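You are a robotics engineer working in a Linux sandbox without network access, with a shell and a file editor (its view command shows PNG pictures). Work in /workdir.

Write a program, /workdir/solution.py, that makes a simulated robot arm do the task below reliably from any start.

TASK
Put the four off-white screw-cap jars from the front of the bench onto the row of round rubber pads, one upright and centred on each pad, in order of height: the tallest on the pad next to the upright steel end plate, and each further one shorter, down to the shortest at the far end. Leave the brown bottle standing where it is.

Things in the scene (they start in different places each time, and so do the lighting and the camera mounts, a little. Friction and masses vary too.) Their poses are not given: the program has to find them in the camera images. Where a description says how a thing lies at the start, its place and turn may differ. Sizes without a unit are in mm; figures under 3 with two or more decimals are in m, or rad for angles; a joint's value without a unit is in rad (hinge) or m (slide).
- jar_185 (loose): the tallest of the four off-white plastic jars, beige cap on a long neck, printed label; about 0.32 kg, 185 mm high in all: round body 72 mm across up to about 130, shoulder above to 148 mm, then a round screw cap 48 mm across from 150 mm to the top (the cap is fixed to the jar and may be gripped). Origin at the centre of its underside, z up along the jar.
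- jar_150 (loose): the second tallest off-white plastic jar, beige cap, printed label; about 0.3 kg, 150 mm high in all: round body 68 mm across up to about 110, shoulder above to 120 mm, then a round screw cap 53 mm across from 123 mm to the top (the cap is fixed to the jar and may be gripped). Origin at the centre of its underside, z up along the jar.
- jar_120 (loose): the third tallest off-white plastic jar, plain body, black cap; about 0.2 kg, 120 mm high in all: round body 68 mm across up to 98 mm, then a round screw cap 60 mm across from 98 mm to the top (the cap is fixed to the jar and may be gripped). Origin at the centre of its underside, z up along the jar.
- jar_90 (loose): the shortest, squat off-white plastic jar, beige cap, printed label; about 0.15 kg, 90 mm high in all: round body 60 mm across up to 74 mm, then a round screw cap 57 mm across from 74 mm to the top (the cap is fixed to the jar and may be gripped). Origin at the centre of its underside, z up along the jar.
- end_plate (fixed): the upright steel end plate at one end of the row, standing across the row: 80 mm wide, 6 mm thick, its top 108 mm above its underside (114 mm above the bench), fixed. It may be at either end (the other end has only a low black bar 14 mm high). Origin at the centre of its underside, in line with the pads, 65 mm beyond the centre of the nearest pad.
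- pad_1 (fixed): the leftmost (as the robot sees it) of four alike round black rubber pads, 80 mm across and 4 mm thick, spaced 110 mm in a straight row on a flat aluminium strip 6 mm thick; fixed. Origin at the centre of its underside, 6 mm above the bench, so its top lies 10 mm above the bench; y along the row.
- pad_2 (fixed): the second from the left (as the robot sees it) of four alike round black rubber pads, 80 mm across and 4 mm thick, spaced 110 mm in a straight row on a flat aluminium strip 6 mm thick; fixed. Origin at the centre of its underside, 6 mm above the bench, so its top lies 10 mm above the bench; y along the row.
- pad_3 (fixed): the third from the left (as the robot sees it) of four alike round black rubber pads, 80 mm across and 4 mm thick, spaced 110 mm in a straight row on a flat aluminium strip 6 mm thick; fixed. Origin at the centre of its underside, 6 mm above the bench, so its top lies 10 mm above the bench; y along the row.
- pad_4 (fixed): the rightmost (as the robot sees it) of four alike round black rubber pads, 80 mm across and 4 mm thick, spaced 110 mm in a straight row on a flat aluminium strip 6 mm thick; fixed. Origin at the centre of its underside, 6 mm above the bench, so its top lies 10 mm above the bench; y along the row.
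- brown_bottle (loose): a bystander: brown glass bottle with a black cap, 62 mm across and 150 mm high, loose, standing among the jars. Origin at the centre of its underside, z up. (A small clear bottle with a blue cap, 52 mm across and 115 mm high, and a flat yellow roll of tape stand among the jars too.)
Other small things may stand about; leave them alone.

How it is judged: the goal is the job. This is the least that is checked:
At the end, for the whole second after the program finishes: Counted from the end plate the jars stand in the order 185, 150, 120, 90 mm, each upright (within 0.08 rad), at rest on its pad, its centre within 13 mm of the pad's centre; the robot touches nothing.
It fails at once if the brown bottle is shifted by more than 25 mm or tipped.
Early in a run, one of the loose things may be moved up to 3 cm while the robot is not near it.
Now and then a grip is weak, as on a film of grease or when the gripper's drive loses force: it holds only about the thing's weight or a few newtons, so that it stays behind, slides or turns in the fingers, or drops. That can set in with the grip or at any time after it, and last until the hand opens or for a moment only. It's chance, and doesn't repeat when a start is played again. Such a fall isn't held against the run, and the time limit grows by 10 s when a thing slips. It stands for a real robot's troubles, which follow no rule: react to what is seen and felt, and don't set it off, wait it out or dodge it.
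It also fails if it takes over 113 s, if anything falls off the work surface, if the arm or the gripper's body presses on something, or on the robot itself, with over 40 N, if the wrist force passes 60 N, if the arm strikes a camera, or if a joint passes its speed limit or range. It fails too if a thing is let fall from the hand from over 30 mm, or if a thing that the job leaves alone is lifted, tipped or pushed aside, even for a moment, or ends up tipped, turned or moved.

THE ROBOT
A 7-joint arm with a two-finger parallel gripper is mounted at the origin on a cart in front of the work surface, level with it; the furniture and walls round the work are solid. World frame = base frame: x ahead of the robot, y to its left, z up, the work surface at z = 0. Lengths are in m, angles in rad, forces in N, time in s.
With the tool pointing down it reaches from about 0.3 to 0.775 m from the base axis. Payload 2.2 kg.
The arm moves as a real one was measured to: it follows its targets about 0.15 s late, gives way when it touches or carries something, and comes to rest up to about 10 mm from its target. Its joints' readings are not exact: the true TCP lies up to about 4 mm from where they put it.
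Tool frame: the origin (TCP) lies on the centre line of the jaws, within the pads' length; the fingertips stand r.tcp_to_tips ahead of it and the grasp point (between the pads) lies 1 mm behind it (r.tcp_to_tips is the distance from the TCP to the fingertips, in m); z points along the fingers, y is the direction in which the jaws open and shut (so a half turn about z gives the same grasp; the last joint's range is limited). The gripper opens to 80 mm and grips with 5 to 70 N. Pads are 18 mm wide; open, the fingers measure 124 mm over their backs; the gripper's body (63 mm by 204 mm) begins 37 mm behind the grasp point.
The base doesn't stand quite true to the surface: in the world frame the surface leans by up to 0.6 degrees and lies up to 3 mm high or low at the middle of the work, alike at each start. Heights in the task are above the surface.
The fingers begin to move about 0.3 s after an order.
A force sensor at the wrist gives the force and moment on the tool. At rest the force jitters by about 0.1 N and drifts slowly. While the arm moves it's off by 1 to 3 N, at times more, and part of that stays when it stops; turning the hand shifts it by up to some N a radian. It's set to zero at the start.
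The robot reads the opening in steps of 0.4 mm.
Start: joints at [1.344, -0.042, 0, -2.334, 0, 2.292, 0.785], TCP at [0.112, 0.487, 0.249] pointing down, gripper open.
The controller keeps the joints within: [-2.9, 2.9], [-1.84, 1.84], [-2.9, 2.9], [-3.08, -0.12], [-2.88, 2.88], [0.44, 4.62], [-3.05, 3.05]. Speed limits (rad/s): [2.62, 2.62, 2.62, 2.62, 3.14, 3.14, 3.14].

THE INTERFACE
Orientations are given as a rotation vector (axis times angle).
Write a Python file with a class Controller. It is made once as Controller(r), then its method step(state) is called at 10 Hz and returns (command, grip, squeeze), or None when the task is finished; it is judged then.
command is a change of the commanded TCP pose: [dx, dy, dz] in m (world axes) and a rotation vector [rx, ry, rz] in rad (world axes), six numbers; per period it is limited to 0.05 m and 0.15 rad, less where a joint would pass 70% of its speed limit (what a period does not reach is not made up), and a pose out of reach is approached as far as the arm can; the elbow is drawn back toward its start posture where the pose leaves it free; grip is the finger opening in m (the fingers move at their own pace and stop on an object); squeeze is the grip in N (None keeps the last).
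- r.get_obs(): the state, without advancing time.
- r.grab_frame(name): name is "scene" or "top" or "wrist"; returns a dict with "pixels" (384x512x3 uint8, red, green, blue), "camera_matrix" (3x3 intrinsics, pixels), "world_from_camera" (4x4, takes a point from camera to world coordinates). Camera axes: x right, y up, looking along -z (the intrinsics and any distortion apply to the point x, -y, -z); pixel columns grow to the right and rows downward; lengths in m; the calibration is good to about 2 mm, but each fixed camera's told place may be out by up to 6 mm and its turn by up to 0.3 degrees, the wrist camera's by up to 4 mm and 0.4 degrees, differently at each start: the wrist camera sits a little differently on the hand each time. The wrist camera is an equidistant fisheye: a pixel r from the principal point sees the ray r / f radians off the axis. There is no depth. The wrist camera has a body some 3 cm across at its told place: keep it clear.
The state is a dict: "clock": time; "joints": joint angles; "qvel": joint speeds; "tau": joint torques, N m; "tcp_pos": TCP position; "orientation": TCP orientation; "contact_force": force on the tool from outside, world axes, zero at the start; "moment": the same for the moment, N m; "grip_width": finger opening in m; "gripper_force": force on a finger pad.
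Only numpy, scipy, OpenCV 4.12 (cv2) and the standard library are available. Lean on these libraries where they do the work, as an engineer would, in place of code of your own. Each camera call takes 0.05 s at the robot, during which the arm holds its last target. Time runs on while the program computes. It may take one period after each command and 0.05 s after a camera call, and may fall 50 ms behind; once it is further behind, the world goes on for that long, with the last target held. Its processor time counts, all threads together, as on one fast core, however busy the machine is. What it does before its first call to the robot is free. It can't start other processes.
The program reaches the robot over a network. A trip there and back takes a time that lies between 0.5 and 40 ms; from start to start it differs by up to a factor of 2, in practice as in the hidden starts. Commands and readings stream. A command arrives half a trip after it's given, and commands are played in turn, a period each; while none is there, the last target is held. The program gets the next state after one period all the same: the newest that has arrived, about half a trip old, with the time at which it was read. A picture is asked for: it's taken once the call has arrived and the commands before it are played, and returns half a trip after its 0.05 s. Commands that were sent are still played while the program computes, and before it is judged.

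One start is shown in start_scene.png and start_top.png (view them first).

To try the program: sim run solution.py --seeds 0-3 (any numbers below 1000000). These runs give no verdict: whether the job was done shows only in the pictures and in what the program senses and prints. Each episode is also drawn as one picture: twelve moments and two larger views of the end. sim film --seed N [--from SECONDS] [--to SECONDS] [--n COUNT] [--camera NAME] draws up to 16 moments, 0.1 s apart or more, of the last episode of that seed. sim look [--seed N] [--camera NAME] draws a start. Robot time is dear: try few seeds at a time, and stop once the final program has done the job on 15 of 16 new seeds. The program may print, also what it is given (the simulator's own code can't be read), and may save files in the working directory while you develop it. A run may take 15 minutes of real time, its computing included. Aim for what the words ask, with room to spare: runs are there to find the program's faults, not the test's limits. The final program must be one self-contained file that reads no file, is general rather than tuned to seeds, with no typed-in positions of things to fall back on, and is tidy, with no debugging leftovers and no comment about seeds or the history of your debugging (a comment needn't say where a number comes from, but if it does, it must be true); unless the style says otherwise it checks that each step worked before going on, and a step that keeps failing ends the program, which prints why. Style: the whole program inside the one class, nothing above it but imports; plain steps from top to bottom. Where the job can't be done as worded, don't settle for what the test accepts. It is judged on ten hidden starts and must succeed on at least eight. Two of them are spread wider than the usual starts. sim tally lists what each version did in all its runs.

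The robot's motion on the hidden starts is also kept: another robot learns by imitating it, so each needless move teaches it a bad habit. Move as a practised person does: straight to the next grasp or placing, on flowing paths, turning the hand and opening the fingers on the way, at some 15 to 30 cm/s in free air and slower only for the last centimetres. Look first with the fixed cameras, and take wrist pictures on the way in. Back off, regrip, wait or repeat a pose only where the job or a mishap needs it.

View /workdir/start_scene.png

View /workdir/start_top.png

```bash
cd /workdir; ls -la; sim --help; sim run --help; sim look --help; sim film --help; nproc; python3 -c "import cv2,scipy,numpy;print(cv2.__version__,scipy.__version__,numpy.__version__)"
```

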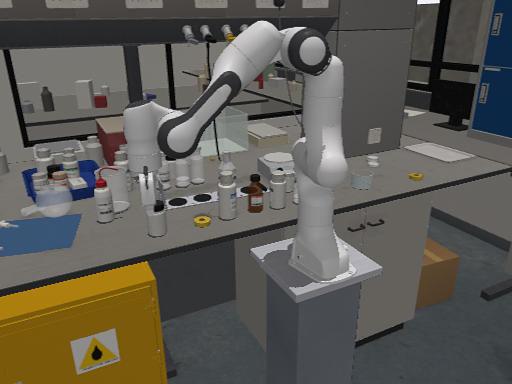

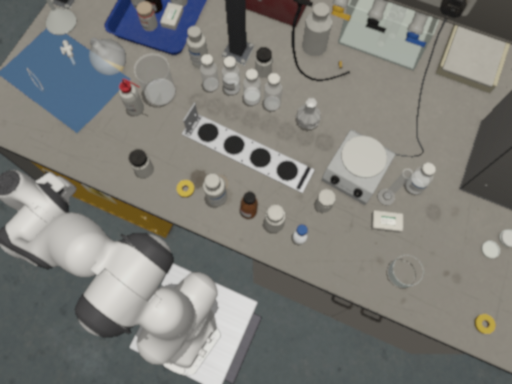

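```text
total 460
drwxr-xr-x  3 agent agent   4096 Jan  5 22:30 .
drwxr-xr-x 23 root  root    4096 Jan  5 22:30 ..
drwxr-xr-x  2 agent agent   4096 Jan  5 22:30 pics
-rw-r--r--  1 agent agent 248499 Jan  1  1970 start_scene.png
-rw-r--r--  1 agent agent 208163 Jan  1  1970 start_top.png
usage: sim [-h] {run,look,film,tally} ...

positional arguments:
  {run,look,film,tally}

options:
  -h, --help            show this help message and exit
usage: sim run [-h] [--seeds SEEDS] [--film] program

positional arguments:
  program

options:
  -h, --help     show this help message and exit
  --seeds SEEDS
  --film
usage: sim look [-h] [--seed SEED] [--camera CAMERA]

options:
  -h, --help       show this help message and exit
  --seed SEED
  --camera CAMERA
usage: sim film [-h] [--seed SEED] [--from START] [--to STOP] [--n N]
                [--camera CAMERA]

options:
  -h, --help       show this help message and exit
  --seed SEED
  --from START
  --to STOP
  --n N
  --camera CAMERA
4
4.12.0 1.16.1 2.3.5
```

```bash
cd /workdir; mkdir -p data; cat > cap.py <<'E'
import numpy as np, pickle, os, time
class Controller:
    def __init__(s,r):
        s.r=r
        d={n:r.grab_frame(n) for n in("scene","top","wrist")}
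        d['obs']=r.get_obs()
        print([a for a in dir(r) if not a.startswith('_')], r.tcp_to_tips)
        np.set_printoptions(precision=4,suppress=True)
        print(d['obs'])
        for n in("scene","top","wrist"): print(n,{k:v for k,v in d[n].items() if k!='pixels'})
        key=int(d['top']['pixels'].astype(int).sum())
        print('key',key)
        pickle.dump(d,open('data/s_%d.pkl'%key,'wb'))
    def step(s,st): return None
E
time sim run cap.py --seeds 0-1; ls data pics; sim look --seed 2; sim tally
```

```text
seed 0: ran (1.55 s)
  peaks (forces smoothed over 0.04 s; joint_speed as a share of its limit): {'wrist_N': 0.04, 'joint_speed': 0.0}
  printed:
    ['Unreachable', 'get_obs', 'grab_frame', 'tcp_to_tips'] 0.008
    {'clock': 0.2333, 'joints': array([ 1.3439, -0.0427,  0.0001, -2.3374, -0.    ,  2.2922,  0.7854]), 'qvel': array([ 0.0011,  0.0007,  0.0032, -0.0008,  0.0013,  0.001 ,  0.0003]), 'tau': array([ -0.0204, -27.0657,  -0.0579,  21.345 ,   0.47  ,   2.4585,
             0.0384]), 'tcp_pos': array([0.1122, 0.486 , 0.2483]), 'orientation': array([ 2.4573,  1.9548, -0.0031]), 'contact_force': array([-0.0658,  0.007 , -0.112 ]), 'moment': array([-0.0007,  0.0003,  0.0058]), 'gripper_force': 0.0, 'grip_width': 0.080514}
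    scene {'camera_matrix': array([[422.6188,   0.    , 248.8844],
           [  0.    , 422.6188, 190.4581],
           [  0.    ,   0.    ,   1.    ]]), 'world_from_camera': array([[-0.4519,  0.3313, -0.8283, -1.0067],
           [-0.8916, -0.1988,  0.4069,  0.7176],
           [-0.0299,  0.9223,  0.3852,  0.7254],
           [ 0.    ,  0.    ,  0.    ,  1.    ]])}
    top {'camera_matrix': array([[470.6872,   0.    , 254.6098],
           [  0.    , 470.6872, 186.2604],
           [  0.    ,   0.    ,   1.    ]]), 'world_from_camera': array([[ 0.4256,  0.8481, -0.3154,  0.0018],
           [-0.9049,  0.3984, -0.1498, -0.2244],
           [-0.0014,  0.3492,  0.9371,  1.5713],
           [ 0.    ,  0.    ,  0.    ,  1.    ]])}
    wrist {'camera_matrix': array([[297.3186,   0.    , 255.0175],
           [  0.    , 297.3186, 189.0814],
           [  0.    ,   0.    ,   1.    ]]), 'world_from_camera': array([[ 0.9745,  0.2083,  0.0834,  0.1093],
           [-0.2244,  0.9055,  0.3601,  0.5682],
           [-0.0005, -0.3696,  0.9292,  0.3318],
           [ 0.    ,  0.    ,  0.    ,  1.    ]])}
    key 77946694
seed 1: ran (1.56 s)
  peaks (forces smoothed over 0.04 s; joint_speed as a share of its limit): {'wrist_N': 0.04, 'joint_speed': 0.0}
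  printed:
    ['Unreachable', 'get_obs', 'grab_frame', 'tcp_to_tips'] 0.008
    {'clock': 0.2417, 'joints': array([ 1.3439, -0.0427,  0.0001, -2.3374, -0.    ,  2.2922,  0.7854]), 'qvel': array([ 0.0029, -0.0003, -0.0011, -0.0018,  0.0021, -0.0022, -0.0014]), 'tau': array([ -0.0266, -27.0657,  -0.0644,  21.336 ,   0.4748,   2.4603,
             0.0325]), 'tcp_pos': array([0.1122, 0.486 , 0.2483]), 'orientation': array([ 2.4573,  1.9548, -0.0031]), 'contact_force': array([0.0221, 0.122 , 0.083 ]), 'moment': array([ 0.0044,  0.0053, -0.0004]), 'gripper_force': 0.0, 'grip_width': 0.080514}
    scene {'camera_matrix': array([[422.6188,   0.    , 248.8844],
           [  0.    , 422.6188, 190.4581],
           [  0.    ,   0.    ,   1.    ]]), 'world_from_camera': array([[-0.4294,  0.343 , -0.8354, -0.9906],
           [-0.9031, -0.1716,  0.3937,  0.736 ],
           [-0.0083,  0.9235,  0.3835,  0.7281],
           [ 0.    ,  0.    ,  0.    ,  1.    ]])}
    top {'camera_matrix': array([[470.6872,   0.    , 254.6098],
           [  0.    , 470.6872, 186.2604],
           [  0.    ,   0.    ,   1.    ]]), 'world_from_camera': array([[ 0.4122,  0.8614, -0.2967,  0.0016],
           [-0.911 ,  0.385 , -0.1479, -0.2351],
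           [-0.0131,  0.3312,  0.9435,  1.5668],
           [ 0.    ,  0.    ,  0.    ,  1.    ]])}
    wrist {'camera_matrix': array([[297.3186,   0.    , 255.0175],
           [  0.    , 297.3186, 189.0814],
           [  0.    ,   0.    ,   1.    ]]), 'world_from_camera': array([[ 0.9745,  0.2083,  0.0834,  0.1093],
           [-0.2244,  0.9055,  0.3601,  0.5682],
           [-0.0005, -0.3696,  0.9292,  0.3318],
           [ 0.    ,  0.    ,  0.    ,  1.    ]])}
    key 75862648
2 run
data:
s_75862648.pkl
s_77946694.pkl

pics:
picture: /workdir/pics/look_1.png
version 1, cap.py: 2 runs, on seeds 0-1; peak wrist force 0 N, highest fall 0 mm, largest shift of a thing to be left alone 2 mm
The program as it stands hasn't run.

real	0m6.613s
user	0m0.028s
sys	0m0.000s
```

```bash
cd /workdir; mv data/s_77946694.pkl data/s0.pkl; mv data/s_75862648.pkl data/s1.pkl
sed -i '/print(\[/d;/print(d/d;/for n in("scene","top","wrist"): print/d' cap.py
sim run cap.py --seeds 2-11 > o.txt; python3 - <<'E'
import re,os
t=open('o.txt').read()
for s,k in re.findall(r'seed (\d+):.*?key (\d+)',t,re.S): os.rename(f'data/s_{k}.pkl',f'data/s{s}.pkl')
import pickle,cv2,numpy as np
D=[pickle.load(open(f'data/s{i}.pkl','rb')) for i in range(12)]
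for g in range(2):
  ims=[cv2.resize(d['top']['pixels'][40:290,80:420,::-1],None,fx=2,fy=2,interpolation=cv2.INTER_CUBIC) for d in D[6*g:6*g+6]]
  cv2.imwrite(f'top{g}.png',np.vstack([np.hstack(ims[i:i+2]) for i in (0,2,4)]))
cv2.imwrite('w.png',np.vstack([np.hstack([d['wrist']['pixels'][...,::-1],d['scene']['pixels'][...,::-1]]) for d in D[:3]]))
E
```

View /workdir/top0.png

View /workdir/top1.png

View /workdir/w.png

View /workdir/pics/look_1.png

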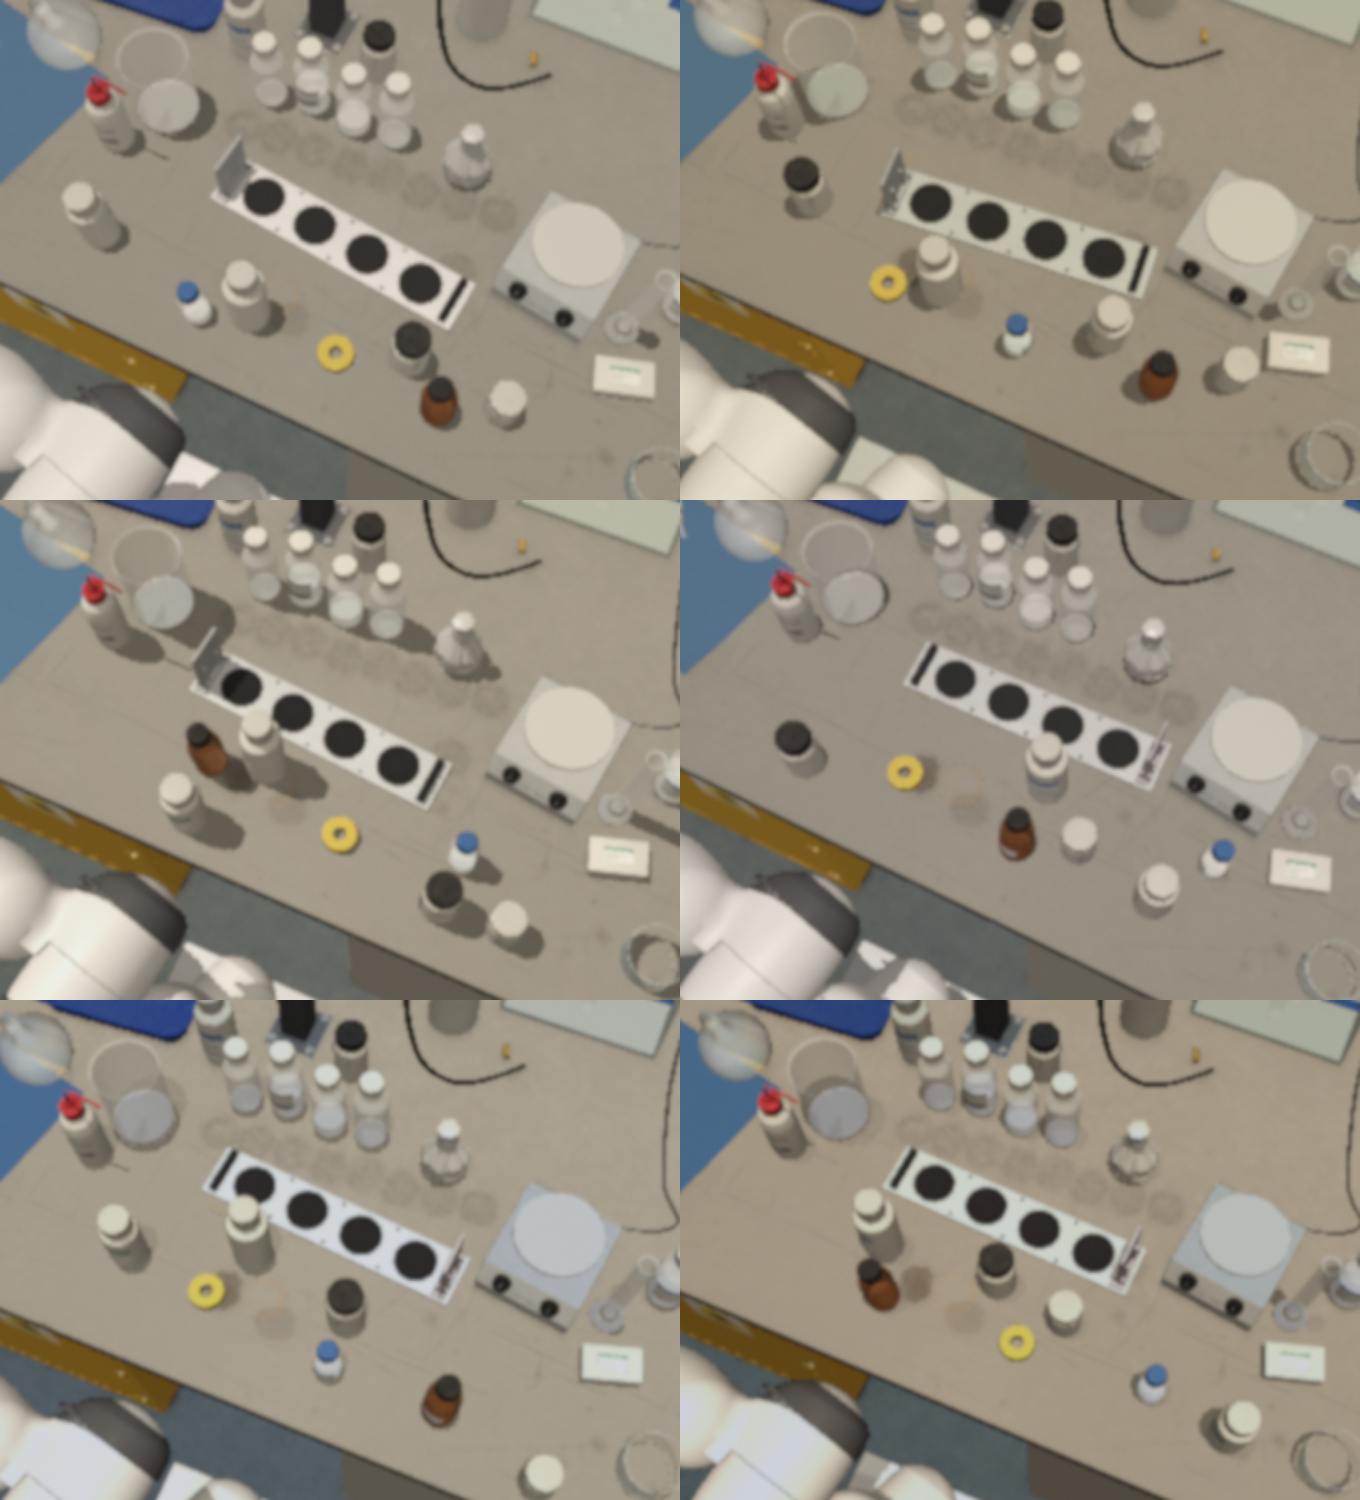

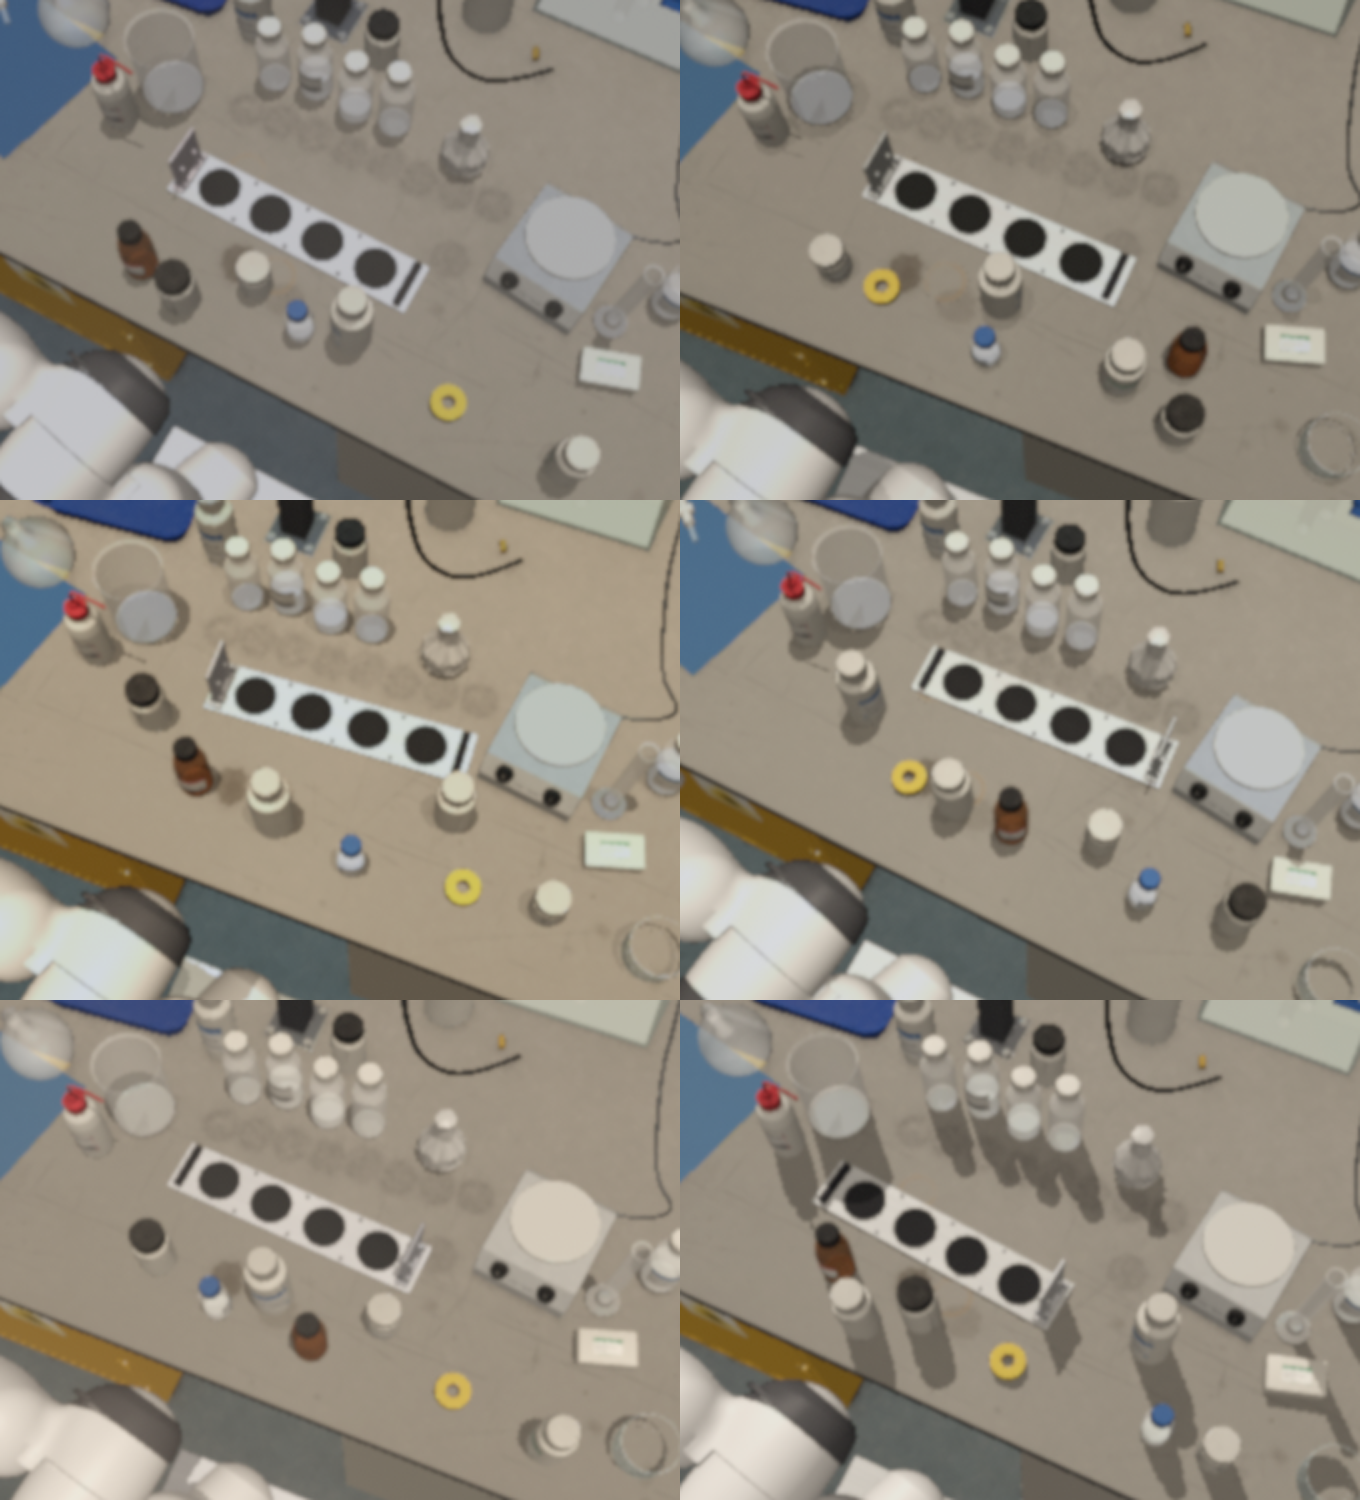

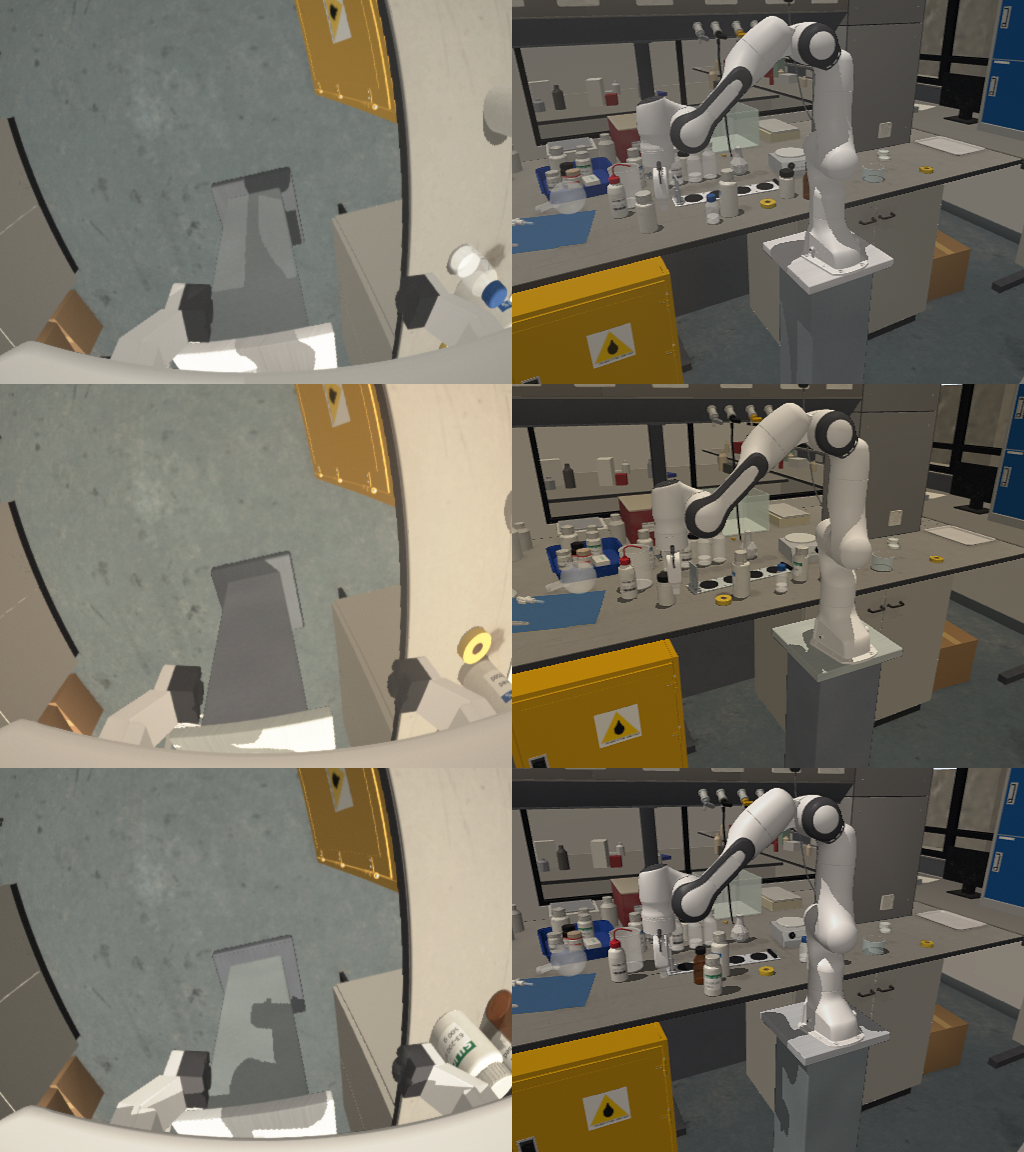

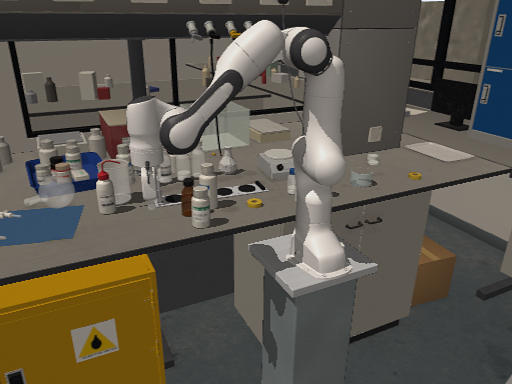

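```bash
cd /workdir; cat > u.py <<'E'
import pickle,cv2,numpy as np
from scipy.spatial.transform import Rotation as Ro
np.set_printoptions(precision=4,suppress=True,linewidth=160)
def load(i): return pickle.load(open(f'data/s{i}.pkl','rb'))
def proj(f,P,fish=False):
    T=f['world_from_camera'];K=f['camera_matrix']
    c=(P-T[:3,3])@T[:3,:3]*[1,-1,-1]
    if fish:
        r=np.hypot(c[...,0],c[...,1])+1e-12; s=np.arctan2(r,c[...,2])/r
    else: s=1/c[...,2]
    return np.stack([c[...,0]*s*K[0,0]+K[0,2],c[...,1]*s*K[1,1]+K[1,2]],-1)
E
python3 - <<'E'
from u import *
ims=[]
for i in (0,9,10,11):
    f=load(i)['top']
    X,Y=np.meshgrid(np.arange(.95,.2,-.0015),np.arange(.65,-.65,-.0015),indexing='ij')
    uv=proj(f,np.stack([X,Y,0*X],-1)).astype('f4')
    im=cv2.remap(f['pixels'][...,::-1].copy(),uv,None,cv2.INTER_CUBIC)
    for x in np.arange(.3,.95,.1):
        for y in np.arange(-.6,.61,.1): cv2.circle(im,(int((.65-y)/.0015),int((.95-x)/.0015)),2 if abs(y)>.01 or abs(x-.5)>.01 else 4,(0,0,255),-1)
    ims.append(im)
cv2.imwrite('r.png',np.vstack([np.hstack(ims[:2]),np.hstack(ims[2:])]))
d=load(0);o=d['obs'];R=Ro.from_rotvec(o['orientation']).as_matrix();T=d['wrist']['world_from_camera']
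print(R,R.T@(T[:3,3]-o['tcp_pos']),R.T@T[:3,:3],sep='\n')
ims=[cv2.resize(load(i)['scene']['pixels'][130:260,90:390,::-1],None,fx=3,fy=3,interpolation=cv2.INTER_CUBIC) for i in range(4,12)]
cv2.imwrite('sc.png',np.vstack([np.hstack(ims[i:i+2]) for i in (0,2,4,6)]))
E
```

View /workdir/r.png

View /workdir/sc.png

```text
[[ 0.2249  0.9744 -0.0006]
 [ 0.9744 -0.2249 -0.0025]
 [-0.0025  0.     -1.    ]]
[ 0.0793 -0.0213 -0.0838]
[[ 0.0005  0.9301  0.3673]
 [ 1.     -0.0006  0.0003]
 [ 0.0005  0.3673 -0.9301]]
```

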